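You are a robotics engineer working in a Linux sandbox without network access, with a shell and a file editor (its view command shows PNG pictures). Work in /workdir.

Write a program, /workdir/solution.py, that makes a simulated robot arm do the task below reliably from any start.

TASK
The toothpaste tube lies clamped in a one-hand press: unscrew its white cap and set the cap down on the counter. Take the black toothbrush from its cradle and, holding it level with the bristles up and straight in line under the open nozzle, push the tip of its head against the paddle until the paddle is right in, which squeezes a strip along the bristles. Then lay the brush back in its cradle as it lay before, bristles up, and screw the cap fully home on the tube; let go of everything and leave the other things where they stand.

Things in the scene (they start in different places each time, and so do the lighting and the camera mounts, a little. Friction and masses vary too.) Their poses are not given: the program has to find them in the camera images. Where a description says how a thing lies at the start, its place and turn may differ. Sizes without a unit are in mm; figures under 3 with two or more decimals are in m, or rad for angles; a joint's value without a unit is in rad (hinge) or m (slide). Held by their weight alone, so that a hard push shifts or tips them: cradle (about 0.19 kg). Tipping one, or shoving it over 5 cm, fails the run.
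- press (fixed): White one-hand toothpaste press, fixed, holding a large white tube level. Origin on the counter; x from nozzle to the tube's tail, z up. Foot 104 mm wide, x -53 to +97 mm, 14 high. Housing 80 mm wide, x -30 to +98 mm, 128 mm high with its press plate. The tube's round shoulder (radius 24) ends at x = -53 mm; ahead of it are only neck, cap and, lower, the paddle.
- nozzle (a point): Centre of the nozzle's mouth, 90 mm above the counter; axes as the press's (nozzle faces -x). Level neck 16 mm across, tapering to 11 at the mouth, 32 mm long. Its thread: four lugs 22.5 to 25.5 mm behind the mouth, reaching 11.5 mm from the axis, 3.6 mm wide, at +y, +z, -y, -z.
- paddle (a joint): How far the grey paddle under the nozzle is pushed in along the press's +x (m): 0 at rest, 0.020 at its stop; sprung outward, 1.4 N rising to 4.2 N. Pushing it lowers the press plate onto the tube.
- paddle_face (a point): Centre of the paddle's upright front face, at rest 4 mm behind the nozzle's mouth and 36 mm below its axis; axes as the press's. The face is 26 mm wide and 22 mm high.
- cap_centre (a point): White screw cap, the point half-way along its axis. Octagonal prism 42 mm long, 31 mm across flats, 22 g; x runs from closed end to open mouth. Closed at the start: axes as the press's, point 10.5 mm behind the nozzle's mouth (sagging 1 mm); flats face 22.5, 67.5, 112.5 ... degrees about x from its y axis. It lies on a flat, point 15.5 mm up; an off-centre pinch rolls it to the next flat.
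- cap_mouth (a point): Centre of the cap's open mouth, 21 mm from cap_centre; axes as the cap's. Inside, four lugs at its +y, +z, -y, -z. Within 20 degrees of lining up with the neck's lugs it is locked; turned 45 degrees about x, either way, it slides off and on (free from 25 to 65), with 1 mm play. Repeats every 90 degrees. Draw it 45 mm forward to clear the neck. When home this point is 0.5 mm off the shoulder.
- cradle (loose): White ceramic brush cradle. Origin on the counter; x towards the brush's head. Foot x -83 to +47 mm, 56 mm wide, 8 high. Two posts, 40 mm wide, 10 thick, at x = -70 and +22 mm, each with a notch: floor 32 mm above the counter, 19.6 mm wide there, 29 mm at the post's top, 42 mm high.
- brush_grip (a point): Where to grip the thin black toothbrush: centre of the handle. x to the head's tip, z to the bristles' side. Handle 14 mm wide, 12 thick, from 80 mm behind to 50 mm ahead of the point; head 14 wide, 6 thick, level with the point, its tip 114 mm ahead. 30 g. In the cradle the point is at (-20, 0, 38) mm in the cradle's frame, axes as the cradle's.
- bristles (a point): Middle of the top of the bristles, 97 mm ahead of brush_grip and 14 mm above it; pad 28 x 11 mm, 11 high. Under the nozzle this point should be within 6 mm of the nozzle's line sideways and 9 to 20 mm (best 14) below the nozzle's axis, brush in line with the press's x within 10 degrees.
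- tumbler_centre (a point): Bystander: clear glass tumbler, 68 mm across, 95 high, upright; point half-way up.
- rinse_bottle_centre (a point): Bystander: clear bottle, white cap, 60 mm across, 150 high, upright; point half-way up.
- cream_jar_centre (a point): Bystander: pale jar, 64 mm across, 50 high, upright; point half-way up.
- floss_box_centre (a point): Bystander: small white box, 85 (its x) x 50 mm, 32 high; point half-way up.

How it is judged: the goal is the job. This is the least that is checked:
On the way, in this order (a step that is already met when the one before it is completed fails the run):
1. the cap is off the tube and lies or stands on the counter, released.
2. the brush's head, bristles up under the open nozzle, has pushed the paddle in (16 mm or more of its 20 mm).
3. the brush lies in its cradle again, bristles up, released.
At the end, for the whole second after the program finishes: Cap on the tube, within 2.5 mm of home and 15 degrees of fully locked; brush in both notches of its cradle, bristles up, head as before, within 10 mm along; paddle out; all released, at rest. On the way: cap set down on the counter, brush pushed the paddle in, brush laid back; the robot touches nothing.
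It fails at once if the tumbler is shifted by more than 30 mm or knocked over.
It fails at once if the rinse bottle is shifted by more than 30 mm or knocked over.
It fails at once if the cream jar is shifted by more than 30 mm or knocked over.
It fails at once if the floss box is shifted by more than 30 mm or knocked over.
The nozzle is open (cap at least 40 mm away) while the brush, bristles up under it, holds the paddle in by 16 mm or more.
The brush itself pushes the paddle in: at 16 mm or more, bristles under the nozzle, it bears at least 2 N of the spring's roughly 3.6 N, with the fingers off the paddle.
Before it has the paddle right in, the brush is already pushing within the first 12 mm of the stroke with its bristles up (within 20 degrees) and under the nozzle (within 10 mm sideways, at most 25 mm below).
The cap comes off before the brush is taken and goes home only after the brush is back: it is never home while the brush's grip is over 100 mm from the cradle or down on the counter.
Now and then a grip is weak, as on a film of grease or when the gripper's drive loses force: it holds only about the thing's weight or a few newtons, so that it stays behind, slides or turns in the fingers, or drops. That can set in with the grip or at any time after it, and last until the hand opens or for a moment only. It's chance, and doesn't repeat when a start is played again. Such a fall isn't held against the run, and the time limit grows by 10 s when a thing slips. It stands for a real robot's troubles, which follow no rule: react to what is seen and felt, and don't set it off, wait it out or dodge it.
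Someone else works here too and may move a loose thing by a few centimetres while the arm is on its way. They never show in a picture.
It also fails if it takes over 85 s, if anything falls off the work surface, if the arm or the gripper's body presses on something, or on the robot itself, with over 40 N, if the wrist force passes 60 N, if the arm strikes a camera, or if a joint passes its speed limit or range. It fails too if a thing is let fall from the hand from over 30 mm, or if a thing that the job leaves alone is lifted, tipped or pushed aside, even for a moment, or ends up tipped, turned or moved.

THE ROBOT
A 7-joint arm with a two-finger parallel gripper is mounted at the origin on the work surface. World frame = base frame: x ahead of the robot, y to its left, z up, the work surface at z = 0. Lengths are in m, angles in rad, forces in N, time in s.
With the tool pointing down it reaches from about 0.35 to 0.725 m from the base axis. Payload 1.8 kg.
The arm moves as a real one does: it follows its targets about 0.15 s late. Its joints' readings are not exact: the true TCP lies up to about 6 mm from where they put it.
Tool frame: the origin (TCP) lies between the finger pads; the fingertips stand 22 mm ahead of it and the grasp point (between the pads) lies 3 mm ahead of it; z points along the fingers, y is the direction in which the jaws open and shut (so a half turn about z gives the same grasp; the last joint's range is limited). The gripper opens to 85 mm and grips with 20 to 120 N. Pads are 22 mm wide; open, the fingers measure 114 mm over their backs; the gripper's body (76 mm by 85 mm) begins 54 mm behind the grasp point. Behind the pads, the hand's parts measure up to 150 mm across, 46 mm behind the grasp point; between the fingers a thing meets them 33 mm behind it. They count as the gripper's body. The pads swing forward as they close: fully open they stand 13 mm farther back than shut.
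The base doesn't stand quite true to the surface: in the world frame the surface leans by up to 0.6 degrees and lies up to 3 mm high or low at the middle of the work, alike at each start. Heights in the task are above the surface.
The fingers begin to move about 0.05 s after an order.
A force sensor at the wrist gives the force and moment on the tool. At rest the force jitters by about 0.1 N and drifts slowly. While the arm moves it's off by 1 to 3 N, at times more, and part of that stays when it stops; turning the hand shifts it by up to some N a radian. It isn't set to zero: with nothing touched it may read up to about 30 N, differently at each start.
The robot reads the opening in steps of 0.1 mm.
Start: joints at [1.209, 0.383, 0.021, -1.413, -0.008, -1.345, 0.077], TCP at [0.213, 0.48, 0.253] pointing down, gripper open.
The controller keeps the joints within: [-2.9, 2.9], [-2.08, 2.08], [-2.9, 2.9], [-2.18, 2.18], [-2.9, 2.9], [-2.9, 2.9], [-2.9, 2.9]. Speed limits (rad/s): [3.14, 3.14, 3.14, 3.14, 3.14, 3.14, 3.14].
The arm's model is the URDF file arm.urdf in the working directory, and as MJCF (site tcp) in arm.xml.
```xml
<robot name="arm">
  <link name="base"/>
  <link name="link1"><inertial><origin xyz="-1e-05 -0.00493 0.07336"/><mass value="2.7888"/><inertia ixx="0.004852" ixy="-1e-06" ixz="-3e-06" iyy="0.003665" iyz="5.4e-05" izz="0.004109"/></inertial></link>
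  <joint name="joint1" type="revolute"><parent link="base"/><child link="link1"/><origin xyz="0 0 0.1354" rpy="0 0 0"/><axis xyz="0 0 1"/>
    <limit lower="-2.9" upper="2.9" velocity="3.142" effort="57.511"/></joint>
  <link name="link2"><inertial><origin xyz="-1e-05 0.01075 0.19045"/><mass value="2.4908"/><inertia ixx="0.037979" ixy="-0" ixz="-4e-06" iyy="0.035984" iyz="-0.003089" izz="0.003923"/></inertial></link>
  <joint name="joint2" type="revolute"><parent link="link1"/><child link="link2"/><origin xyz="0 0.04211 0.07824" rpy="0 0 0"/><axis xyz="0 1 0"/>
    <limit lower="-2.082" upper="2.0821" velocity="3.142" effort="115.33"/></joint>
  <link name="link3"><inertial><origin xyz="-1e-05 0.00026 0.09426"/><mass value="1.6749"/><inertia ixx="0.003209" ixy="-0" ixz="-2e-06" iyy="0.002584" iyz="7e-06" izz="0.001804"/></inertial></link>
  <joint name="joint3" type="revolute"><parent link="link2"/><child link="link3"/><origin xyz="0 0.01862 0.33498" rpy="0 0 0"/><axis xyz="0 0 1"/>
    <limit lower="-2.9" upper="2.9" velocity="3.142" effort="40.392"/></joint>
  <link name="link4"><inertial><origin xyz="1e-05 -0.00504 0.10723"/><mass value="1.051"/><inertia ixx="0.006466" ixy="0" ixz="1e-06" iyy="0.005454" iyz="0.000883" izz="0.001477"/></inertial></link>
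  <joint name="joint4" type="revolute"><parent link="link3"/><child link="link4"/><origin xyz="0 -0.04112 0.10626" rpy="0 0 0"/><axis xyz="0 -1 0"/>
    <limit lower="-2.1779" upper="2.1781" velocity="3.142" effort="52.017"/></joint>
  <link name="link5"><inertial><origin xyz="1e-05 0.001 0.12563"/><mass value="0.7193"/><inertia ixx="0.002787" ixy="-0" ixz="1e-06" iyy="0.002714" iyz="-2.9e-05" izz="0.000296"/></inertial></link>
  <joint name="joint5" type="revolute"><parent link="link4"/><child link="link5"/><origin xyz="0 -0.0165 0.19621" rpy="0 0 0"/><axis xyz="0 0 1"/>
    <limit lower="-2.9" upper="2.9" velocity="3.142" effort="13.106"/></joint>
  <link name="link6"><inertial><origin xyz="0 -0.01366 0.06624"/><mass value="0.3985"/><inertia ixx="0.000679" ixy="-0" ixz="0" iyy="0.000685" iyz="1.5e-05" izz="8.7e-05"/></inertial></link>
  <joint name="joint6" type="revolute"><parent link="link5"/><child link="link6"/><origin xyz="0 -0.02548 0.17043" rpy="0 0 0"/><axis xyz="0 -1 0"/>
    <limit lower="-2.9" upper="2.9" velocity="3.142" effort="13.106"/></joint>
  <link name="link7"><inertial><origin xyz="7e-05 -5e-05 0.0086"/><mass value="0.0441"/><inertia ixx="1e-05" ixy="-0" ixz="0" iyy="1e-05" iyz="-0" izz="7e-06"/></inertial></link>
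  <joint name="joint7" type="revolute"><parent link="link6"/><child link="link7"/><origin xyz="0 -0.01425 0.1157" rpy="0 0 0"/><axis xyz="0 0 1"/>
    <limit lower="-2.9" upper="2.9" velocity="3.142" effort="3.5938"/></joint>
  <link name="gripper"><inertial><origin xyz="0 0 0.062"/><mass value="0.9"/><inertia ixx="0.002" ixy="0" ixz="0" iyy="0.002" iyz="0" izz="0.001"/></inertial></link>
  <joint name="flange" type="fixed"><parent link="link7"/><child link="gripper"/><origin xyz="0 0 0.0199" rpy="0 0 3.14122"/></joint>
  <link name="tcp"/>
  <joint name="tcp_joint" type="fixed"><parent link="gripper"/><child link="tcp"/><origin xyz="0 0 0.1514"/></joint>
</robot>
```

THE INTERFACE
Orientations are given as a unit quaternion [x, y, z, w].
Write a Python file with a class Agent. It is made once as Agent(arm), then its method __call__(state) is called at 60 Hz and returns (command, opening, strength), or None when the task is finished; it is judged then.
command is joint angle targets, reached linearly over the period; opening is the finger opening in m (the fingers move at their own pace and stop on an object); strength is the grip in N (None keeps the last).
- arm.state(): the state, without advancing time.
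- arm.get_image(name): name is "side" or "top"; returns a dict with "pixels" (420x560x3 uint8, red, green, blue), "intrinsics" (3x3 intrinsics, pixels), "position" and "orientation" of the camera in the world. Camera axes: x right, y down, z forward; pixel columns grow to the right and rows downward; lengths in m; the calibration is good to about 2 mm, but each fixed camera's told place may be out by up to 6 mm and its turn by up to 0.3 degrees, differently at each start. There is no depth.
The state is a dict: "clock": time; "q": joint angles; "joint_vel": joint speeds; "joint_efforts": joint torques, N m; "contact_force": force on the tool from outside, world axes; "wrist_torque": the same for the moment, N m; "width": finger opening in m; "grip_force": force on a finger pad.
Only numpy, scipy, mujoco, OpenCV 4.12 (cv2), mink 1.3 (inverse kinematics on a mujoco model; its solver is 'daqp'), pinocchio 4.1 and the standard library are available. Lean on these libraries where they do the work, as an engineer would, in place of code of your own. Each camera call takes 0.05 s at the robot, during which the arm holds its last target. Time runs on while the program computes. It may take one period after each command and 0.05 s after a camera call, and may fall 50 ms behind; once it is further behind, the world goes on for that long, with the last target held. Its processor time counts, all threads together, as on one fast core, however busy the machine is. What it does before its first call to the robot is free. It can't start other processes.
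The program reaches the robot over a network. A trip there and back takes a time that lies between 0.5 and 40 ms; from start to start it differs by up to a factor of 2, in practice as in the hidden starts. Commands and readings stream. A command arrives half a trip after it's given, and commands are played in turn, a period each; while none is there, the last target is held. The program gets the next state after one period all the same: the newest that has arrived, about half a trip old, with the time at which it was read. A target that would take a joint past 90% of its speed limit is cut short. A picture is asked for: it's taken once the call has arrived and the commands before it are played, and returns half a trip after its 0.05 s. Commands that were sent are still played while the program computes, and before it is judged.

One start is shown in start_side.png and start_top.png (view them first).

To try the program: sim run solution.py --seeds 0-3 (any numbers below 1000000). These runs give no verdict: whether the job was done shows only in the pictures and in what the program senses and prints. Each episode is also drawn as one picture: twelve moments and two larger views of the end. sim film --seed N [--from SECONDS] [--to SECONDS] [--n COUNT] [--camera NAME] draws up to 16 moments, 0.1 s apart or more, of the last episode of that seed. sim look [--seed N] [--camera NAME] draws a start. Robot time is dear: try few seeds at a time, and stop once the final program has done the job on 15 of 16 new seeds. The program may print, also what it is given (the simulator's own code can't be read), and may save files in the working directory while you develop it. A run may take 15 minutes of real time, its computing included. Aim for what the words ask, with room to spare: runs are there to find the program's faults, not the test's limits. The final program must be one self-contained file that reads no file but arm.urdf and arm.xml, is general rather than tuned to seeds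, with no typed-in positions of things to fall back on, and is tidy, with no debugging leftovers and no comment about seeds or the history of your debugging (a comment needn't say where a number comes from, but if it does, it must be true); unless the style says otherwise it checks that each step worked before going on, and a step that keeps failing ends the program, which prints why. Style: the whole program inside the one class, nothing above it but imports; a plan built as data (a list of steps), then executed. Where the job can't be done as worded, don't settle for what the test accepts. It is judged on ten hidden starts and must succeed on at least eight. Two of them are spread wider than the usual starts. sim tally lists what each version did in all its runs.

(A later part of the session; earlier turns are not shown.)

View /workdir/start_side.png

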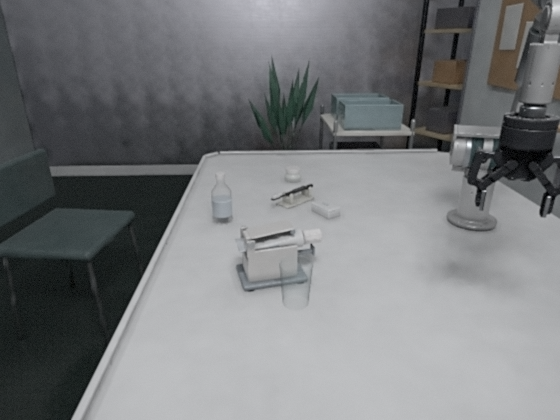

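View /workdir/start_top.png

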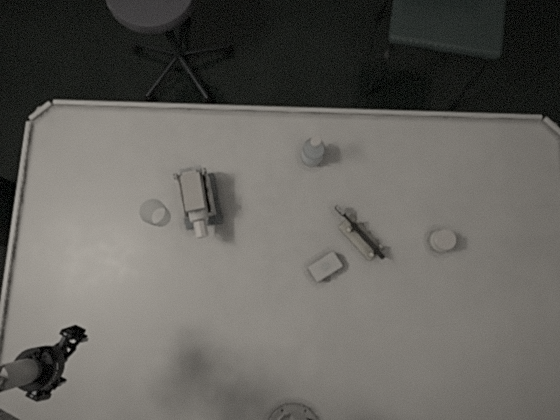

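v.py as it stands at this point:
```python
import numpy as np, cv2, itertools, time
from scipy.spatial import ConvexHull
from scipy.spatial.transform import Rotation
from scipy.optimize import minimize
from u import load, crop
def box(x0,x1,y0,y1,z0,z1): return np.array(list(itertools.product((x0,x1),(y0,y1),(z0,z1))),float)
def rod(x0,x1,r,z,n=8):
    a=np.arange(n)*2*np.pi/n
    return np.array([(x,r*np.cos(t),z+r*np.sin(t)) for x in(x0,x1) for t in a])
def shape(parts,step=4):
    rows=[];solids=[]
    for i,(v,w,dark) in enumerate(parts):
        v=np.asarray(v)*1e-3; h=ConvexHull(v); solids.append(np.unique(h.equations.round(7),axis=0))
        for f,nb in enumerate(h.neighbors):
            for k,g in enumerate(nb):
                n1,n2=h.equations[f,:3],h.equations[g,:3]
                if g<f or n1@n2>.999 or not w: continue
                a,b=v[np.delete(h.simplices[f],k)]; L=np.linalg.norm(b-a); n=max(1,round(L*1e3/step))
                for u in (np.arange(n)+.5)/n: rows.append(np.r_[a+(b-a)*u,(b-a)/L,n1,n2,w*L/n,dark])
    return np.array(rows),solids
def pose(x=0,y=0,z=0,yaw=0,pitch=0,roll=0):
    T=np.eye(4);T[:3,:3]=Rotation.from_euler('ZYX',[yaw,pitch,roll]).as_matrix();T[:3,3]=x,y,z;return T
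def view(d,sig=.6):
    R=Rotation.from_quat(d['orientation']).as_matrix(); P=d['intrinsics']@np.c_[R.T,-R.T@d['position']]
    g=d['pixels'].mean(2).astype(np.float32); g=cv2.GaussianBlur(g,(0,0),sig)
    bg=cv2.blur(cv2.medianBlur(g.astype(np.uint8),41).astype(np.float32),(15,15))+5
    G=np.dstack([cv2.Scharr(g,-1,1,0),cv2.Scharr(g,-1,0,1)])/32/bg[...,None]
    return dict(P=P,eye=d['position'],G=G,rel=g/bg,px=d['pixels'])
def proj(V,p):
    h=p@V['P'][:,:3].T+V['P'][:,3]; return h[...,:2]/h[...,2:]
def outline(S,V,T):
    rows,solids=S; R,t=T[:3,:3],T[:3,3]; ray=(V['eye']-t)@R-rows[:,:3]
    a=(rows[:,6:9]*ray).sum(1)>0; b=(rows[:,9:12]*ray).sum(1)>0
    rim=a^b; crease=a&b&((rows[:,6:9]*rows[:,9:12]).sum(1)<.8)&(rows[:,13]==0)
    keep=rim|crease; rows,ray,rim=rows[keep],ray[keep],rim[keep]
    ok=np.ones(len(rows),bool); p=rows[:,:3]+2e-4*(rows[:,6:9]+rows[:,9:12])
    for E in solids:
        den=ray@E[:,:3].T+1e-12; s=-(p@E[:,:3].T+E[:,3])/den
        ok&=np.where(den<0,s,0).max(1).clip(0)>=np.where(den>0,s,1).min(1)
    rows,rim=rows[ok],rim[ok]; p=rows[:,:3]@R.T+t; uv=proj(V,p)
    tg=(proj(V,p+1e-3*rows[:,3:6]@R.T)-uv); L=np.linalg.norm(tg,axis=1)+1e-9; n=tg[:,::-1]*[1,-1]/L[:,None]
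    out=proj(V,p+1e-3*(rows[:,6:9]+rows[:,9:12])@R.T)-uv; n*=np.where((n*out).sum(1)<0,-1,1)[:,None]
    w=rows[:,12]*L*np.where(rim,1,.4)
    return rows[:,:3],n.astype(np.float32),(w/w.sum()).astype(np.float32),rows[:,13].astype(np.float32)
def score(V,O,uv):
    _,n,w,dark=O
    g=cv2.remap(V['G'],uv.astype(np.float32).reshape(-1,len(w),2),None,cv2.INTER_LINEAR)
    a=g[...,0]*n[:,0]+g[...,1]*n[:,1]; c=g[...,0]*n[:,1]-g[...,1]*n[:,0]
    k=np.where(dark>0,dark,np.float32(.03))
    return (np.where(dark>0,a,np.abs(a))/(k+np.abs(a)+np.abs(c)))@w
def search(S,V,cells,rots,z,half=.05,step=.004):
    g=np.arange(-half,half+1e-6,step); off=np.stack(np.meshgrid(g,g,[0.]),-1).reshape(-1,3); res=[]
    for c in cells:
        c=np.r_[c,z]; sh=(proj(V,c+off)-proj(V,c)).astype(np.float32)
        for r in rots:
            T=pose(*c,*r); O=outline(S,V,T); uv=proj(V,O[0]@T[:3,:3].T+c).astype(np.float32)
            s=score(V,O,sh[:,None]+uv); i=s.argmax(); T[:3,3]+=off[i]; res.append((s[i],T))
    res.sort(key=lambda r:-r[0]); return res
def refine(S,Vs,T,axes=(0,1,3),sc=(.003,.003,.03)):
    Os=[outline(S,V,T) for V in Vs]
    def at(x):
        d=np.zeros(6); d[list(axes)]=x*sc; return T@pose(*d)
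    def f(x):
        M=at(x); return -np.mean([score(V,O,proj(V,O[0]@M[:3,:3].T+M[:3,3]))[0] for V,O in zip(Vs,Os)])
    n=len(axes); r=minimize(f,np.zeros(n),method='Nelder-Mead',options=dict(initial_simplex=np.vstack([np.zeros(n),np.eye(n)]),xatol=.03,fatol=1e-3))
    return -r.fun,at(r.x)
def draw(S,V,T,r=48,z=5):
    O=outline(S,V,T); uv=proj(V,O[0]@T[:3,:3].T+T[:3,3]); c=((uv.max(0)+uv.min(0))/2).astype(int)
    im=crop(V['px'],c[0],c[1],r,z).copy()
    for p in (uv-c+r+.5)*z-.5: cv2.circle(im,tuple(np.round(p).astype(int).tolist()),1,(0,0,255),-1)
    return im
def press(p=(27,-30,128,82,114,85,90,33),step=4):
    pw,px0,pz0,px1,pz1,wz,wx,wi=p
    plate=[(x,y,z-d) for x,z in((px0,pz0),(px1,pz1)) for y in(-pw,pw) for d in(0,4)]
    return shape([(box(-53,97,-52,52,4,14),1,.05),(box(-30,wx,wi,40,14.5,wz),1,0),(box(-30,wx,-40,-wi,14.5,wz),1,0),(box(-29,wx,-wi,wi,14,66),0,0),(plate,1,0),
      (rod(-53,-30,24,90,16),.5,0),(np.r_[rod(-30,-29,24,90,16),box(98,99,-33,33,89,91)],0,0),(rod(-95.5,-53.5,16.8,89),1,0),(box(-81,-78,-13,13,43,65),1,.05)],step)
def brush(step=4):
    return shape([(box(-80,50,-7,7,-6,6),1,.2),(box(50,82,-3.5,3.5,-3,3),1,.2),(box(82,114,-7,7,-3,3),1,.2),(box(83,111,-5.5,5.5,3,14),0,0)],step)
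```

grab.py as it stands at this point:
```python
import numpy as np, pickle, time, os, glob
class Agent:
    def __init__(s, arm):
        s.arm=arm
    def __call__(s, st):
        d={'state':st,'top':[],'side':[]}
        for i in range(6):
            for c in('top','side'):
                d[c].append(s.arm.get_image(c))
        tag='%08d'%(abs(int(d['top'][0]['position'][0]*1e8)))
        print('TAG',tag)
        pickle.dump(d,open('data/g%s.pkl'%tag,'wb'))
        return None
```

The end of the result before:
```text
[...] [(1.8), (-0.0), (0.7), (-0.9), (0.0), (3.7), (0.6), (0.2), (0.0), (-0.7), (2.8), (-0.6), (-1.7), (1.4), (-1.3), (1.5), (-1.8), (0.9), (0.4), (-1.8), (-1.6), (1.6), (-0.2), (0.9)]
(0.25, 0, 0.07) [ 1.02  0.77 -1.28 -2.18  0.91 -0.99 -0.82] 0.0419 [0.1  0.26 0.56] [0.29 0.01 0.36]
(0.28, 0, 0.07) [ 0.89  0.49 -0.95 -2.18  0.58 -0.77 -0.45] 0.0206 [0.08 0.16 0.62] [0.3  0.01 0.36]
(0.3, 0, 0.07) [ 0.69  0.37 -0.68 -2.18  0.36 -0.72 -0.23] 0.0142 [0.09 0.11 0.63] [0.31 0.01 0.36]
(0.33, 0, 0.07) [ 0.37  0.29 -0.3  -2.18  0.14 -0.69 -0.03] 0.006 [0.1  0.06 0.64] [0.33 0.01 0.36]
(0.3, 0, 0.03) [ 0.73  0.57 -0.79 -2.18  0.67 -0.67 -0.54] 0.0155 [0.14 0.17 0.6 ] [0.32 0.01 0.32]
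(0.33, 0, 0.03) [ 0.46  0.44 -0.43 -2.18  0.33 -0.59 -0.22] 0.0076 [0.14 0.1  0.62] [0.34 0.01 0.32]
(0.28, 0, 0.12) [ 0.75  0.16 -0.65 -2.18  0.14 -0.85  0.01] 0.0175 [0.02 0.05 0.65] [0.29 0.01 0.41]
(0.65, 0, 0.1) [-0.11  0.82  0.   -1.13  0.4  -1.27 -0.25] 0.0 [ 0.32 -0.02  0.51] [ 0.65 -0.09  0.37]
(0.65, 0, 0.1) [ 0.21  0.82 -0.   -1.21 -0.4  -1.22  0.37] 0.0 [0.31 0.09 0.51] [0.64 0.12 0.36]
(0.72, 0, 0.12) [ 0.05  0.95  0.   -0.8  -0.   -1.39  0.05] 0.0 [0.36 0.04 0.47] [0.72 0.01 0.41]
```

```bash
cd /workdir; cat > t3.py <<'E'
from v import *
import pickle
F=pickle.load(open('data/fits.pkl','rb'))
yaw=lambda T:np.degrees(np.arctan2(T[1,0],T[0,0]))
Ss=[press(p,3) for p in([24,-26.5,128.5,79.5,117,89.5,80,33.5],[25,-28,128,78,114,86,80,32],[24,-27,128,76,112,88,80,32])]
ims=[]
for s in range(24):
    V=view(load(s,'top'));W=view(load(s,'side'));o=[]
    for S in Ss:
        a=max((refine(S,[V],F[s][0]@pose(0,dy,0,d)) for d in(-.04,0,.04) for dy in(-.002,.002)),key=lambda r:r[0])
        b=max((refine(S,[W],F[s][1]@pose(0,0,dy,d),(0,2,3)) for d in(-.06,0,.06) for dy in(-.002,.002)),key=lambda r:r[0])
        o.append('%.2f %6.1f  %.2f %4.1f'%(a[0],yaw(a[1]),b[0],yaw(b[1])-yaw(a[1])))
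        if S is Ss[0] and s in(5,9,10,11): ims+=[draw(S,V,a[1],44,7)]; 
    print(s,' | '.join(o))
cv2.imwrite('pics/z.png',np.vstack([np.hstack(ims[i:i+2]) for i in range(0,4,2)]))
E
OMP_NUM_THREADS=1 python t3.py
```

View /workdir/pics/z.png

```text
0 0.61  -20.1  0.50  1.3 | 0.60  -20.3  0.48  1.3 | 0.60  -20.4  0.49  1.3
1 0.59   19.2  0.50  0.2 | 0.58   19.0  0.49  0.0 | 0.58   19.1  0.50  0.2
2 0.59  -17.4  0.51  0.6 | 0.57  -17.7  0.48  0.6 | 0.57  -17.2  0.49  0.6
3 0.58    3.4  0.49 -2.4 | 0.57    3.2  0.47 -2.0 | 0.57    3.1  0.48 -1.5
4 0.52  -17.3  0.50 -0.1 | 0.52  -16.6  0.47 -1.3 | 0.52  -17.8  0.48  1.0
5 0.56   -9.1  0.49  3.2 | 0.55   -9.6  0.47  4.3 | 0.55   -9.2  0.48  1.6
6 0.53   -5.4  0.50  0.3 | 0.52   -5.5  0.49  0.2 | 0.52   -5.4  0.50 -0.3
7 0.57  -11.0  0.47  0.4 | 0.56  -11.0  0.45 -0.2 | 0.56  -11.0  0.47 -0.2
8 0.51   11.4  0.52 -0.2 | 0.52   11.5  0.50  0.1 | 0.51   11.5  0.51 -0.0
9 0.55   11.4  0.48  2.3 | 0.55   12.2  0.46 -0.8 | 0.53   11.5  0.47  1.4
10 0.56  -14.5  0.47  2.5 | 0.57  -15.5  0.44  3.3 | 0.56  -15.6  0.44  1.1
11 0.56  -20.4  0.47  1.2 | 0.55  -20.0  0.44 -1.1 | 0.55  -20.2  0.45 -1.7
12 0.60  -12.8  0.51 -1.8 | 0.59  -12.9  0.48 -1.7 | 0.59  -12.7  0.49 -2.0
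13 0.57  -10.0  0.48  0.9 | 0.54  -10.6  0.47  1.5 | 0.54  -10.1  0.48  1.0
14 0.62   15.5  0.53 -1.0 | 0.61   15.5  0.51 -0.4 | 0.60   15.5  0.52 -0.6
15 0.55  -19.5  0.51  1.4 | 0.55  -19.2  0.49  0.4 | 0.55  -19.3  0.50  1.7
16 0.58   -6.8  0.44 -2.0 | 0.56   -6.6  0.41 -3.4 | 0.56   -6.6  0.42 -2.9
17 0.59   -5.9  0.54  2.3 | 0.59   -5.7  0.52  0.9 | 0.58   -5.4  0.52  0.7
18 0.60  -18.2  0.49  0.2 | 0.59  -17.9  0.49  0.9 | 0.58  -17.6  0.48  0.2
19 0.58  -17.4  0.44 -3.5 | 0.57  -17.6  0.43 -5.1 | 0.57  -17.7  0.43 -5.0
20 0.58    1.4  0.52 -1.5 | 0.57    1.5  0.50 -1.0 | 0.57    1.1  0.52 -0.4
21 0.59  -17.4  0.53  1.4 | 0.58  -17.1  0.51  1.9 | 0.58  -17.2  0.52  0.8
22 0.58    6.5  0.45  0.2 | 0.57    6.6  0.44 -0.1 | 0.57    6.6  0.45  0.2
23 0.59  -16.3  0.52  0.8 | 0.57  -15.7  0.47  0.1 | 0.57  -15.9  0.50  0.6
```

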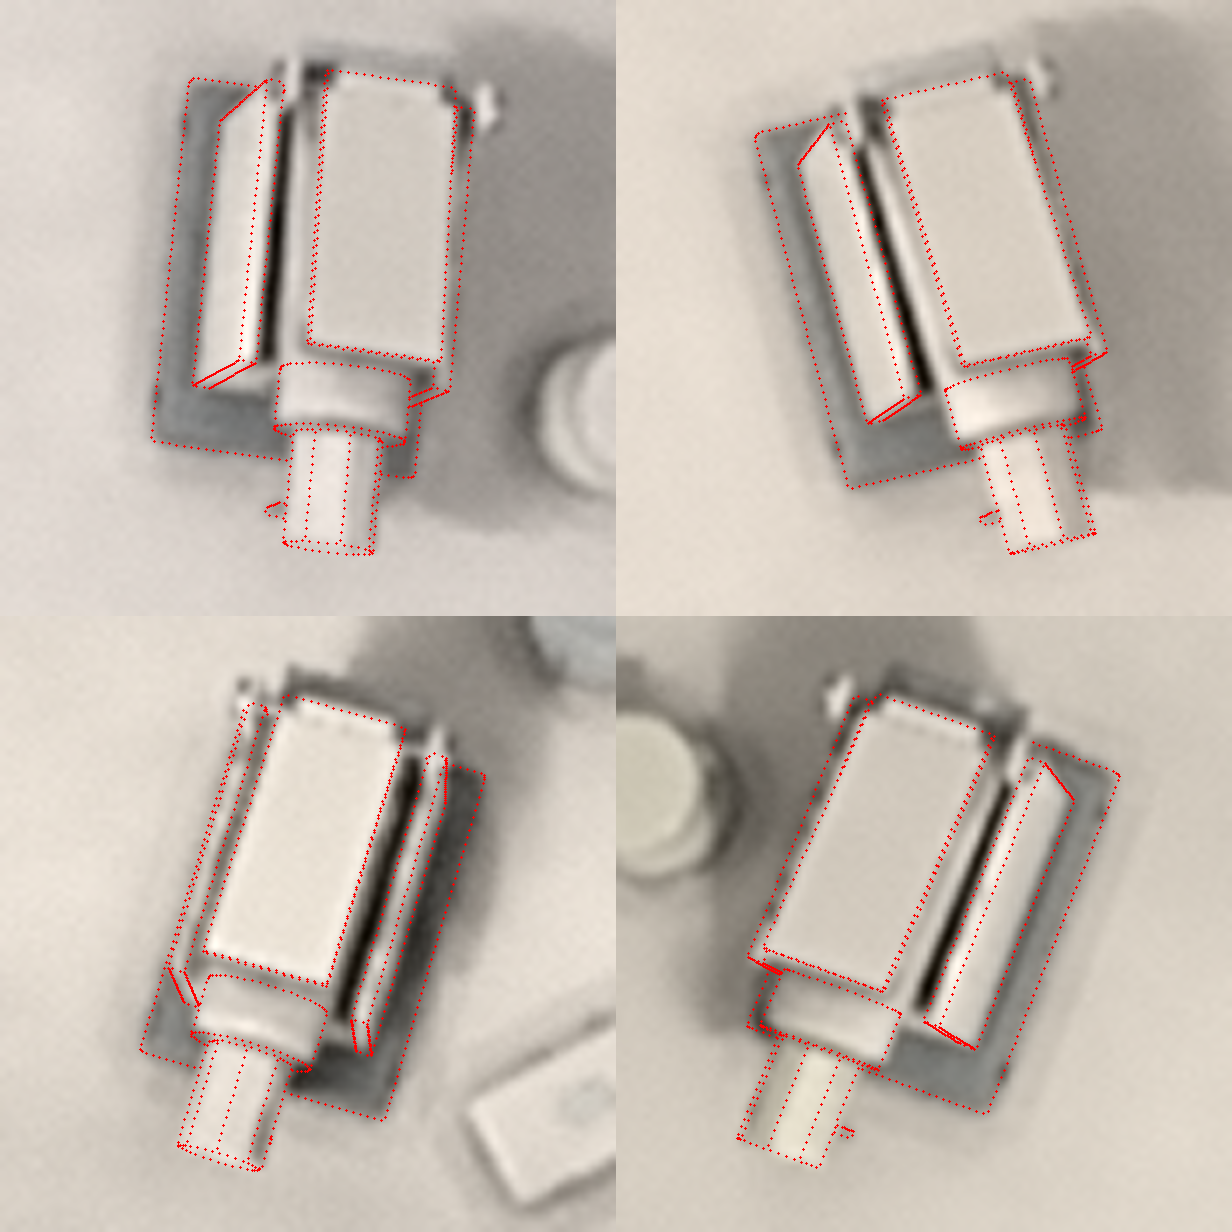

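```bash
cd /workdir; cat > solution.py <<'E'
import itertools
from types import SimpleNamespace

import cv2
import mink
import mujoco
import numpy as np
from scipy.optimize import minimize
from scipy.spatial import ConvexHull
from scipy.spatial.transform import Rotation


class Agent:
    DT = 1 / 60
    TIP = 0.022
    MIN_REACH = 0.355
    CAP_HOME = (-0.0745, 0, 0.090)
    CAP_FLATS = 0.031
    CAP_GRIP = (-0.004, 0, 0.011)
    TWIST = np.pi / 8

    def __init__(self, arm):
        cv2.setNumThreads(1)
        self.arm = arm
        self.model = mujoco.MjModel.from_xml_path("arm.xml")
        self.sensed = mujoco.MjData(self.model)
        self.ik = mink.Configuration(self.model)
        self.tool_task = mink.FrameTask("tcp", "site", 1.0, 0.1)
        self.elbow_task = mink.PostureTask(self.model, cost=[0, 0, 0.1, 0, 0, 0, 0])
        self.elbow_task.set_target(np.zeros(7))
        self.limits = [mink.ConfigurationLimit(self.model, min_distance_from_limits=0.025)]
        self.shapes = self.make_shapes()
        self.camera_shift = {"top": np.zeros(3), "side": np.zeros(3)}
        self.opening, self.strength = 0.085, 20
        self.program = self.execute()

    def __call__(self, state):
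        self.state = state
        self.sensed.qpos[:] = state["q"]
        mujoco.mj_kinematics(self.model, self.sensed)
        self.hand = self.pose(*self.sensed.site_xpos[0])
        self.hand[:3, :3] = self.sensed.site_xmat[0].reshape(3, 3) * [1, -1, -1]
        try:
            next(self.program)
        except StopIteration:
            return None
        self.tool_task.set_target(mink.SE3.from_matrix(self.target * [1, -1, -1, 1]))
        for _ in range(2):
            step = mink.solve_ik(self.ik, [self.tool_task, self.elbow_task], 1.0, "daqp", 1e-4, limits=self.limits)
            self.ik.integrate_inplace(step, 1.0)
        return self.ik.q.copy(), self.opening, self.strength

    def note(self,*a): pass

    def execute(self):
        P=self.pose
        self.ik.update(self.state["q"])
        self.target = self.hand.copy()
        top, side = yield from self.look(2)
        cells = list(itertools.product((.5,.6,.7), np.arange(-.35,.36,.1)))
        hits = self.search("press", [top], [P(x,y,0,a) for x,y in cells for a in np.radians(np.arange(-42,43,6))], .05, .004, 4)
        s, self.press = self.best("press",[top],[hits[0][1]@P(0,dy,0,a) for dy in(-.002,.002) for a in(-.04,0,.04)])
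        s2, seen = self.best("press",[side],[self.press@P(dx,0,dz) for dx in(-.01,0,.01) for dz in(-.01,0,.01)],(0,2))
        self.camera_shift["side"] += self.press[:3,3]-seen[:3,3]
        sb, self.brush = self.find_brush(top, .038)
        self.note('survey',s,self.press,s2,seen,sb,self.brush)
        yield
        yaw=self.coords(self.press)[3]
        park = self.press@P(-.15,0,0); 
        out=np.sign(self.press[1,3]-self.brush[1,3])
        park[1,3]+=out*.04
        park[:2,3]*=max(1,.375/np.linalg.norm(park[:2,3]))
        self.opening=0
        yield from self.move(P(z=.2)@park, P(z=self.TIP+.012)@park)
        yield from self.settle()
        self.note('touch z')
        hit = yield from self.probe([0,0,-1],.025,.012,4)
        dz=hit[2,3]-self.TIP
        park[2,3]+=dz
        self.recalibrate([0,0,dz])
        self.note('touch x',dz)
        front=self.press@P(-.0955-.011-.016,0,.09+.012)
        yield from self.move(P(z=.1)@park,front)
        yield from self.settle()
        hit = yield from self.probe(self.press[:3,0],.035,.014,4)
        dx=(np.linalg.inv(self.press)@hit)[0,3]+.011+.095
        self.recalibrate(self.press[:3,0]*dx)
        self.note('grip cap',dx)
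        self.opening=.06
        G=P(*self.CAP_GRIP)
        at=lambda roll,x=0,z=0:self.press@P(*self.CAP_HOME)@P(x,0,z,roll=roll)@G
        yield from self.move(self.target@P(-.008), self.target@P(-.008,0,.045),at(-self.TWIST,0,.05),at(-self.TWIST,0,-.001))
        yield from self.settle()
        self.note('close')
        while self.opening>.029 and abs(self.force()@self.hand[:3,1])<3:
            self.opening-=.025*self.DT
            yield
        dy=np.sign(self.force()@self.hand[:3,1])*max(0,self.state['width']-self.CAP_FLATS)/2/np.cos(self.TWIST)
        self.note('centre',dy,self.state['width'],self.opening)
        self.opening=self.state['width']
        self.recalibrate(self.press[:3,1]*dy)
        yield from self.move(at(-self.TWIST,0,-.001))
        yield from self.settle()
        yield from self.grip(40)
        self.note('play',self.state['width'])
        yield from self.move(at(-self.TWIST))
        self.note('turn')
        yield from self.twist(2*self.TWIST)
        yield from self.wait(.3)
        c=self.target.copy()
        for d in(self.press[:3,1],-self.press[:3,1],[0,0,1],[0,0,-1],self.press[:3,0]):
            hit=yield from self.probe(d,.006,.003,6)
            self.note('play',None if hit is None else (hit[:3,3]-c[:3,3])@self.press[:3,:3]*1e3)
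            yield from self.move(c); yield from self.wait(.3)
        self.note('pull',(c[:3,3]-at(self.TWIST)[:3,3])@self.press[:3,:3]*1e3)
        hit=yield from self.probe(-self.press[:3,0],.04,.025,12,True)
        self.note('pulled',hit)
        lying=park@P(z=.0155)@G
        yield from self.move(self.target@P(-.025), P(z=.06)@lying, P(z=.006)@lying)
        yield from self.settle()
        hit=yield from self.probe([0,0,-1],.012,.008,3)
        self.note('down',(hit[2,3]-lying[2,3])*1e3)
        yield from self.release(.045)
        rest=self.target.copy()
        yield from self.move(P(z=.1)@rest); yield from self.settle()
        top, side = yield from self.look(2)
        sb, self.brush = self.find_brush(top, .038+self.press[2,3])
        self.note('brush',sb,self.brush)
        B=P(.004,pitch=.2)@P(z=.008)
        self.opening=.036
        yield from self.move(P(z=.09)@self.brush@B,P(z=.045)@self.brush@B); yield from self.settle()
        yield from self.look(2)
        yield from self.move(self.brush@B); yield from self.settle()
        yield from self.grip(40)
        self.note('gripped',self.state['width'])
        ready=self.press@P(-.081-.114-.012,0,.061)@B
        yield from self.move(P(z=.075)@self.brush@B,P(ready[0,3]-self.brush[0,3],z=.075)@self.brush@B,P(z=.05)@ready@P(-.02),ready); yield from self.settle()
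        yield from self.look(2)
        self.note('push')
        hit=yield from self.probe(self.press[:3,0],.038,.014,8)
        self.note('pushed',None if hit is None else (hit[:3,3]-ready[:3,3])@self.press[:3,:3]*1e3)
        yield from self.wait(.3)
        yield from self.look(2)
        yield from self.move(ready); yield from self.settle()
        yield from self.look(2)
        yield from self.move(P(z=.05)@ready@P(-.02),P(ready[0,3]-self.brush[0,3],z=.075)@self.brush@B,P(z=.075)@self.brush@B,P(z=.035)@self.brush@B); yield from self.settle()
        yield from self.look(2)
        yield from self.move(P(z=.012)@self.brush@B); yield from self.settle()
        hit=yield from self.probe([0,0,-1],.016,.012,3)
        self.note('laid',None if hit is None else (hit[2,3]-(self.brush@B)[2,3])*1e3)
        yield from self.release(.036)
        yield from self.move(P(z=.09)@self.target); yield from self.settle()
        yield from self.look(2)
        self.opening=.055
        yield from self.move(P(z=.11)@rest,P(z=.05)@rest); yield from self.settle()
        yield from self.look(2)
        yield from self.move(rest); yield from self.settle()
        yield from self.grip(40)
        self.note('cap gripped',self.state['width'])
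        yield from self.move(P(z=.06)@rest,c@P(-.06),c@P(-.037)); yield from self.settle()
        yield from self.look(2)
        self.note('insert')
        hit=yield from self.probe(self.press[:3,0],.045,.014,8,True)
        self.note('inserted',None if hit is None else (hit[:3,3]-c[:3,3])@self.press[:3,:3]*1e3)
        yield from self.wait(.3)
        yield from self.twist(-2*self.TWIST)
        self.note('tug')
        hit=yield from self.probe(-self.press[:3,0],.005,.006,6,True)
        self.note('tugged',None if hit is None else (hit[:3,3]-c[:3,3])@self.press[:3,:3]*1e3)
        yield from self.release(.05)
        yield from self.move(P(z=.07)@self.target,P(.36,out*.4,.22,out*.8)); yield from self.settle()
        yield from self.look(2)
        self.note('end')

    def recalibrate(self, shift):
        self.press[:3,3]+=shift; self.brush[:3,3]+=shift
        for v in self.camera_shift.values(): v+=shift

    # ---------------------------------------------------------------- motion

    @staticmethod
    def pose(x=0.0, y=0.0, z=0.0, yaw=0.0, pitch=0.0, roll=0.0):
        pose = np.eye(4)
        pose[:3, :3] = Rotation.from_euler("ZYX", [yaw, pitch, roll]).as_matrix()
        pose[:3, 3] = x, y, z
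        return pose

    @staticmethod
    def coords(pose):
        return np.r_[pose[:3, 3], Rotation.from_matrix(pose[:3, :3]).as_euler("ZYX")]

    @staticmethod
    def ease(u):
        u = np.clip(u, 0, 1)
        return u ** 3 * (10 - 15 * u + 6 * u * u)

    def force(self):
        return self.state["contact_force"] - self.force_zero

    def wait(self, seconds):
        for _ in range(round(seconds / self.DT)):
            yield

    def move(self, *poses):
        points = np.array([self.coords(p) for p in (self.target, *poses)])
        legs = np.diff(points, axis=0)
        size = np.maximum(np.linalg.norm(legs[:, :3], axis=1), 0.3 * np.abs(legs[:, 3:]).max(axis=1))
        lasts = 0.15 + 1.8 * np.sqrt(size)
        starts = np.r_[0, np.cumsum(lasts[:-1] - 0.45 * np.minimum(lasts[:-1], lasts[1:]))]
        for t in np.arange(0, starts[-1] + lasts[-1], self.DT) + self.DT:
            self.target = self.pose(*(points[0] + self.ease((t - starts) / lasts) @ legs))
            yield

    def settle(self):
        yield from self.wait(0.2)
        for _ in range(30):
            if np.linalg.norm(self.hand[:3, 3] - self.target[:3, 3]) < 0.0008:
                break
            yield
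        readings = []
        for _ in range(4):
            readings.append(self.state["contact_force"])
            yield
        self.force_zero = np.mean(readings, axis=0)

    def give_way(self, axes):
        force = self.force() @ self.press[:3, :3]
        excess = force - np.clip(force, -2.5, 2.5)
        self.target[:3, 3] += self.press[:3, :3] @ (excess * axes * [2e-4, 3e-4, 1.5e-4]) * self.DT

    def probe(self, direction, distance, speed, limit, yielding=False):
        direction = np.asarray(direction, float)
        steps = round(distance / speed / self.DT)
        for i in range(steps + 12):
            if -self.force() @ direction > limit:
                lead = (self.target[:3, 3] - self.hand[:3, 3]) @ direction
                self.target[:3, 3] -= direction * (lead + 0.0002)
                return self.hand.copy()
            if i < steps:
                self.target[:3, 3] += direction * speed * self.DT
            if yielding:
                self.give_way([0, 1, 1])
            yield
        return None

    def twist(self, angle):
        grip = self.pose(*self.CAP_GRIP)
        for step in np.diff(self.ease(np.linspace(0, 1, 75))) * angle:
            self.target = self.target @ np.linalg.inv(grip) @ self.pose(roll=step) @ grip
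            self.give_way([1, 1, 1])
            yield

    def grip(self, strength):
        self.strength = 20
        self.opening = self.state["width"]
        while self.opening > max(0, self.state["width"] - 0.012):
            self.opening = max(0, self.opening - 0.05 * self.DT)
            yield
        self.opening, self.strength = 0, strength
        yield from self.wait(0.25)

    def release(self, opening):
        yield from self.wait(0.2)
        self.opening = opening
        yield from self.wait(0.4)

    # ---------------------------------------------------------------- vision

    @staticmethod
    def box(x0, x1, y0, y1, z0, z1):
        return list(itertools.product((x0, x1), (y0, y1), (z0, z1)))

    @staticmethod
    def prism(x0, x1, radius, z=0, sides=8, phase=0.0):
        angles = phase + np.arange(sides) * 2 * np.pi / sides
        return [(x, radius * np.cos(a), z + radius * np.sin(a)) for x in (x0, x1) for a in angles]

    def make_shapes(self):
        box, prism = self.box, self.prism
        white, grey, black = 0, 0.05, 0.2
        plate = [(x, y, z - d) for x, z in ((-26.5, 128.5), (79.5, 117)) for y in (-24, 24) for d in (0, 4)]
        horns = [[(x + dx, side * y, z) for dx in (-5, 5) for y, z in ((9.8, 32), (14.5, 42), (20, 42), (20, 8), (9.8, 8))]
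                 for x in (-70, 22) for side in (-1, 1)]
        things = {
            "press": [(box(-53, 97, -52, 52, 4, 14), 1, grey), (plate, 1, white),
                      (box(-30, 80, 33.5, 40, 14.5, 89.5), 1, white),
                      (box(-30, 80, -40, -33.5, 14.5, 89.5), 1, white),
                      (box(-29, 80, -33.5, 33.5, 14, 66), 0, white),
                      (prism(-30, -29, 24, 90, 16) + box(98, 99, -33, 33, 89, 91), 0, white),
                      (prism(-53, -30, 24, 90, 16), 0.5, white), (prism(-95.5, -53.5, 16.8, 89), 1, white),
                      (box(-81, -78, -13, 13, 43, 65), 1, grey)],
            "cap": [(prism(-21, 21, 16.8, phase=np.pi / 8), 1, white)],
            "brush": [(box(-80, 50, -7, 7, -6, 6), 1, black), (box(50, 82, -3.5, 3.5, -3, 3), 1, black),
                      (box(82, 114, -7, 7, -3, 3), 1, black), (box(83, 111, -5.5, 5.5, 3, 14), 0, white)],
            "cradle": [(box(-83, 47, -28, 28, 0, 8), 1, white)] + [(horn, 1, white) for horn in horns]
                      + [(box(x - 5.5, x + 5.5, -11, 11, 8, 32), 0, white) for x in (-70, 22)],
        }
        return {name: self.make_shape(parts) for name, parts in things.items()}

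    @staticmethod
    def make_shape(parts):
        rows, solids = [], []
        for corners, weight, darkness in parts:
            hull = ConvexHull(np.array(corners) / 1000)
            solids.append(np.unique(hull.equations.round(7), axis=0))
            for (face, k), other in np.ndenumerate(hull.neighbors):
                n1, n2 = hull.equations[[face, other], :3]
                if weight and face < other and n1 @ n2 < 0.999:
                    a, b = hull.points[np.delete(hull.simplices[face], k)]
                    count = max(1, round(np.linalg.norm(b - a) / 0.003))
                    step = (b - a) / count
                    rows += [np.r_[a + step * (i + 0.5), step, n1, n2, weight, darkness] for i in range(count)]
        return np.array(rows), solids

    def look(self, frames=2, cameras=("top", "side")):
        views = []
        for name in cameras:
            shots = [self.arm.get_image(name) for _ in range(frames)]
            views.append(self.make_view(name, shots))
        yield
        return views

    def make_view(self, name, shots):
        eye = shots[0]["position"] + self.camera_shift[name]
        axes = Rotation.from_quat(shots[0]["orientation"]).as_matrix()
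        grey = np.mean([cv2.cvtColor(np.float32(s["pixels"]), cv2.COLOR_RGB2GRAY) for s in shots], axis=0)
        grey = cv2.GaussianBlur(grey, (0, 0), 0.6)
        light = cv2.blur(np.float32(cv2.medianBlur(np.uint8(grey), 41)), (15, 15)) + 5
        slope = np.dstack([cv2.Scharr(grey, -1, 1, 0), cv2.Scharr(grey, -1, 0, 1)]) / (32 * light[..., None])
        return SimpleNamespace(eye=eye, matrix=shots[0]["intrinsics"] @ np.c_[axes.T, -axes.T @ eye],
                               slope=slope, shade=grey / light)

    @staticmethod
    def place(pose, points):
        return np.asarray(points) @ pose[:3, :3].T + pose[:3, 3]

    def project(self, view, points):
        rays = self.place(view.matrix, points)
        return np.float32(rays[..., :2] / rays[..., 2:])

    def outline(self, thing, view, pose, stride=1):
        rows, solids = self.shapes[thing]
        point, step, n1, n2, rest = np.hsplit(rows[::stride], [3, 6, 9, 12])
        weight, darkness = rest.T
        ray = self.place(np.linalg.inv(pose), view.eye) - point
        front1, front2 = (n1 * ray).sum(1) > 0, (n2 * ray).sum(1) > 0
        rim = front1 ^ front2
        keep = np.flatnonzero(rim | front1 & ((n1 * n2).sum(1) < 0.8) & (darkness == 0))
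        outside = point + 2e-4 * (n1 + n2)
        for planes in solids:
            rate = ray[keep] @ planes[:, :3].T + 1e-12
            cut = -(outside[keep] @ planes[:, :3].T + planes[:, 3]) / rate
            keep = keep[np.where(rate < 0, cut, 0).max(1).clip(0) >= np.where(rate > 0, cut, 1).min(1)]
        here, along, out = self.project(view, self.place(pose, np.array([point, point + step, outside])[:, keep]))
        length = np.linalg.norm(along - here, axis=1) + 1e-9
        normal = (along - here)[:, ::-1] * [1, -1] / length[:, None]
        normal[(normal * (out - here)).sum(1) < 0] *= -1
        weight = weight[keep] * length * np.where(rim[keep], 1, 0.4)
        return SimpleNamespace(points=point[keep], pixels=here, normal=np.float32(normal),
                               weight=np.float32(weight / weight.sum()), darkness=np.float32(darkness[keep]))

    @staticmethod
    def match(view, outline, pixels):
        slope = cv2.remap(view.slope, pixels.reshape(-1, len(outline.weight), 2), None, cv2.INTER_LINEAR)
        nx, ny = outline.normal.T
        across = slope[..., 0] * nx + slope[..., 1] * ny
        along = slope[..., 0] * ny - slope[..., 1] * nx
        strength = np.where(outline.darkness > 0, across, abs(across))
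        return strength / (np.maximum(outline.darkness, 0.03) + abs(across) + abs(along)) @ outline.weight

    def search(self, thing, views, guesses, reach, spacing, stride):
        grid = np.arange(-reach, reach + 1e-6, spacing)
        offsets = np.stack(np.meshgrid(grid, grid, [0.0]), -1).reshape(-1, 3)
        hits = []
        for guess in guesses:
            scores = 0
            for view in views:
                outline = self.outline(thing, view, guess, stride)
                shifts = self.project(view, guess[:3, 3] + offsets) - self.project(view, guess[:3, 3])
                scores += self.match(view, outline, shifts[:, None] + outline.pixels) / len(views)
            hits.append((scores.max(), self.pose(*offsets[scores.argmax()]) @ guess))
        return sorted(hits, key=lambda hit: -hit[0])

    def refine(self, thing, views, guess, axes=(0, 1, 3)):
        outlines = [self.outline(thing, view, guess) for view in views]
        units = np.diag([0.003, 0.003, 0.003, 0.03, 0.03, 0.03])[list(axes)]

        def cost(x):
            pose = guess @ self.pose(*(x @ units))
            return -np.mean([self.match(v, o, self.project(v, self.place(pose, o.points)))
                             for v, o in zip(views, outlines)])

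        simplex = np.eye(len(axes) + 1)[:, 1:]
        fit = minimize(cost, simplex[0], method="Nelder-Mead",
                       options={"initial_simplex": simplex, "xatol": 0.03, "fatol": 1e-3})
        return -fit.fun, guess @ self.pose(*(fit.x @ units))

    def best(self, thing, views, guesses, axes=(0, 1, 3)):
        return max((self.refine(thing, views, guess, axes) for guess in guesses), key=lambda hit: hit[0])

    def on_plane(self, view, pixels, z):
        rays = np.c_[pixels, np.ones(len(pixels))] @ np.linalg.inv(view.matrix[:, :3]).T
        return view.eye + rays * ((z - view.eye[2]) / rays[:, 2:])

    def find_brush(self, top, z):
        count, labels, stats, _ = cv2.connectedComponentsWithStats(np.uint8(top.shade < 0.55))
        guesses = []
        for label in np.flatnonzero((stats[:, 4] > 60) & (stats[:, 4] < 900)):
            points = self.on_plane(top, np.argwhere(labels == label)[:, ::-1], z)
            x, y, _ = points.mean(0)
            if 0.2 < x < 0.78 and abs(y) < 0.5 and np.linalg.norm(self.place(self.press,[.03,0,0])[:2] - [x, y]) > 0.07:
                axis = np.linalg.eigh(np.cov(points[:, :2].T))[1][:, 1]
                guesses += [self.pose(x, y, z, np.arctan2(axis[1], axis[0]) + turn) @ self.pose(0.01) for turn in (0, np.pi)]
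        hits = self.search("brush", [top], guesses, .024, .002, 1)
        return self.best("brush", [top], [p for _, p in hits[:2]])
E
cat > wrap.py <<'E'

import pickle as _pk
_Base=Agent
class Agent(_Base):
    def __init__(s,arm):
        s._log=[];s._shots=[];s._notes=[];s._tag=''; super().__init__(arm)
    def note(s,tag,*a):
        def f(x):
            if isinstance(x,np.ndarray) and x.shape==(4,4): return str((s.coords(x)*[1e3,1e3,1e3,57.3,57.3,57.3]).round(1).tolist())
            if isinstance(x,np.ndarray): return str(x.round(2).tolist())
            if isinstance(x,(float,np.floating)): return '%.4f'%x
            if isinstance(x,(tuple,list)): return '('+' '.join(map(f,x))+')'
            return str(x)[:90]
        s._tag=tag; print('%.1f'%s.state['clock'],tag,*map(f,a))
    def make_view(s,name,shots):
        s._shots.append(dict(t=s.state['clock'],name=name,shots=shots,shift=s.camera_shift[name].copy(),q=s.state['q'],hand=s.hand,width=s.state['width'],press=getattr(s,'press',np.eye(4)).copy()))
        return super().make_view(name,shots)
    def __call__(s,st):
        try: r=super().__call__(st)
        except Exception:
            import traceback; print(traceback.format_exc()); r=None
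        s._log.append((st,s.target.copy(),s.hand,getattr(s,'force_zero',np.zeros(3)),s._tag,s.opening))
        if r is None:
            tag='%08d'%(abs(int(s._shots[0]['shots'][0]['position'][0]*1e8))); print('TAG',tag)
            _pk.dump(dict(log=s._log,shots=s._shots,vars={k:v for k,v in vars(s).items() if isinstance(v,np.ndarray)}),open('data/g%s.pkl'%tag,'wb'))
        return r
E
cat > go.sh <<'E'
#!/bin/bash
cat solution.py wrap.py $2 > dev.py
sim run dev.py --seeds $1 > log.txt; cat log.txt >> alllog.txt
python - <<'P'
import re,os
t=open('log.txt').read()
for b in re.split(r'(?m)^(?=seed \d+:)',t):
    m=re.search(r'seed (\d+):.*?TAG (\d+)',b,re.S)
    if m: os.rename(f'data/g{m[2]}.pkl',f'data/r{m[1]}.pkl')
print(t)
P
E
chmod +x go.sh; ./go.sh 0-1
```

```text
seed 0: stopped at 26.92 s: the force at the wrist passed 60 N (26.92 s, 1.13 s of it while the program computed)
  peaks (forces smoothed over 0.04 s; joint_speed as a share of its limit): {'wrist_N': 60.37, 'joint_speed': 0.48}
  printed:
    0.3 survey 0.6072 [660.7, 138.5, 0.0, -20.0, 0.0, 0.0] 0.4959 [654.9, 140.6, -2.6, -20.0, 0.0, 0.0] 0.3734 [573.3, -202.9, 38.0, 21.2, 0.0, 0.0]
    3.8 touch z
    4.7 touch x 0.0031
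    7.5 grip cap -0.0023
    9.5 close
    10.6 centre -0.0014 0.0337 0.0321
    12.1 play 0.0311
    12.3 turn
    16.1 play None
    18.9 play None
    19.5 play [-0.16, -4.55, -0.61]
    22.2 play None
    25.0 play None
    25.6 pull [0.0, 0.03, 0.02]
    26.2 pulled [579.5, 157.5, 102.4, -20.3, -1.1, 22.1]
seed 1: ran (64.93 s, 1.21 s of it while the program computed)
  peaks (forces smoothed over 0.04 s; joint_speed as a share of its limit): {'wrist_N': 25.42, 'joint_speed': 0.84}
  printed:
    0.3 survey 0.5891 [575.4, -295.6, 0.0, 19.4, 0.0, 0.0] 0.5039 [582.8, -293.0, 3.2, 19.4, 0.0, 0.0] 0.3566 [598.3, 177.3, 38.0, -8.6, 0.0, 0.0]
    4.4 touch z
    5.5 touch x 0.0003
    8.5 grip cap -0.0010
    10.7 close
    11.4 centre -0.0071 0.0440 0.0421
    13.2 play 0.0313
    13.5 turn
    15.0 play [-0.3, -3.6, 1.46]
    17.8 play None
    20.6 play None
    21.5 play [-0.61, -3.74, 1.19]
    24.2 play None
    24.8 pull [0.0, -0.72, -0.03]
    25.7 pulled [503.7, -337.3, 101.7, 19.1, -2.3, 22.2]
    28.0 down 3.0890
    30.2 brush 0.3552 [599.4, 170.4, 38.3, -8.6, 0.0, 0.0]
    34.4 gripped 0.0131
    38.2 push
    40.6 pushed [26.15, -2.48, 0.96]
    48.0 laid 0.2383
    54.5 cap gripped 0.0300
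    56.4 insert
    58.2 inserted [-24.75, -3.48, 0.98]
    59.7 tug
    60.7 tugged None
    63.5 end
    TAG 33871325
seed 0 drawn, picture: /workdir/pics/film_30_0.png
seed 1 drawn, picture: /workdir/pics/film_30_1.png
2 run
```

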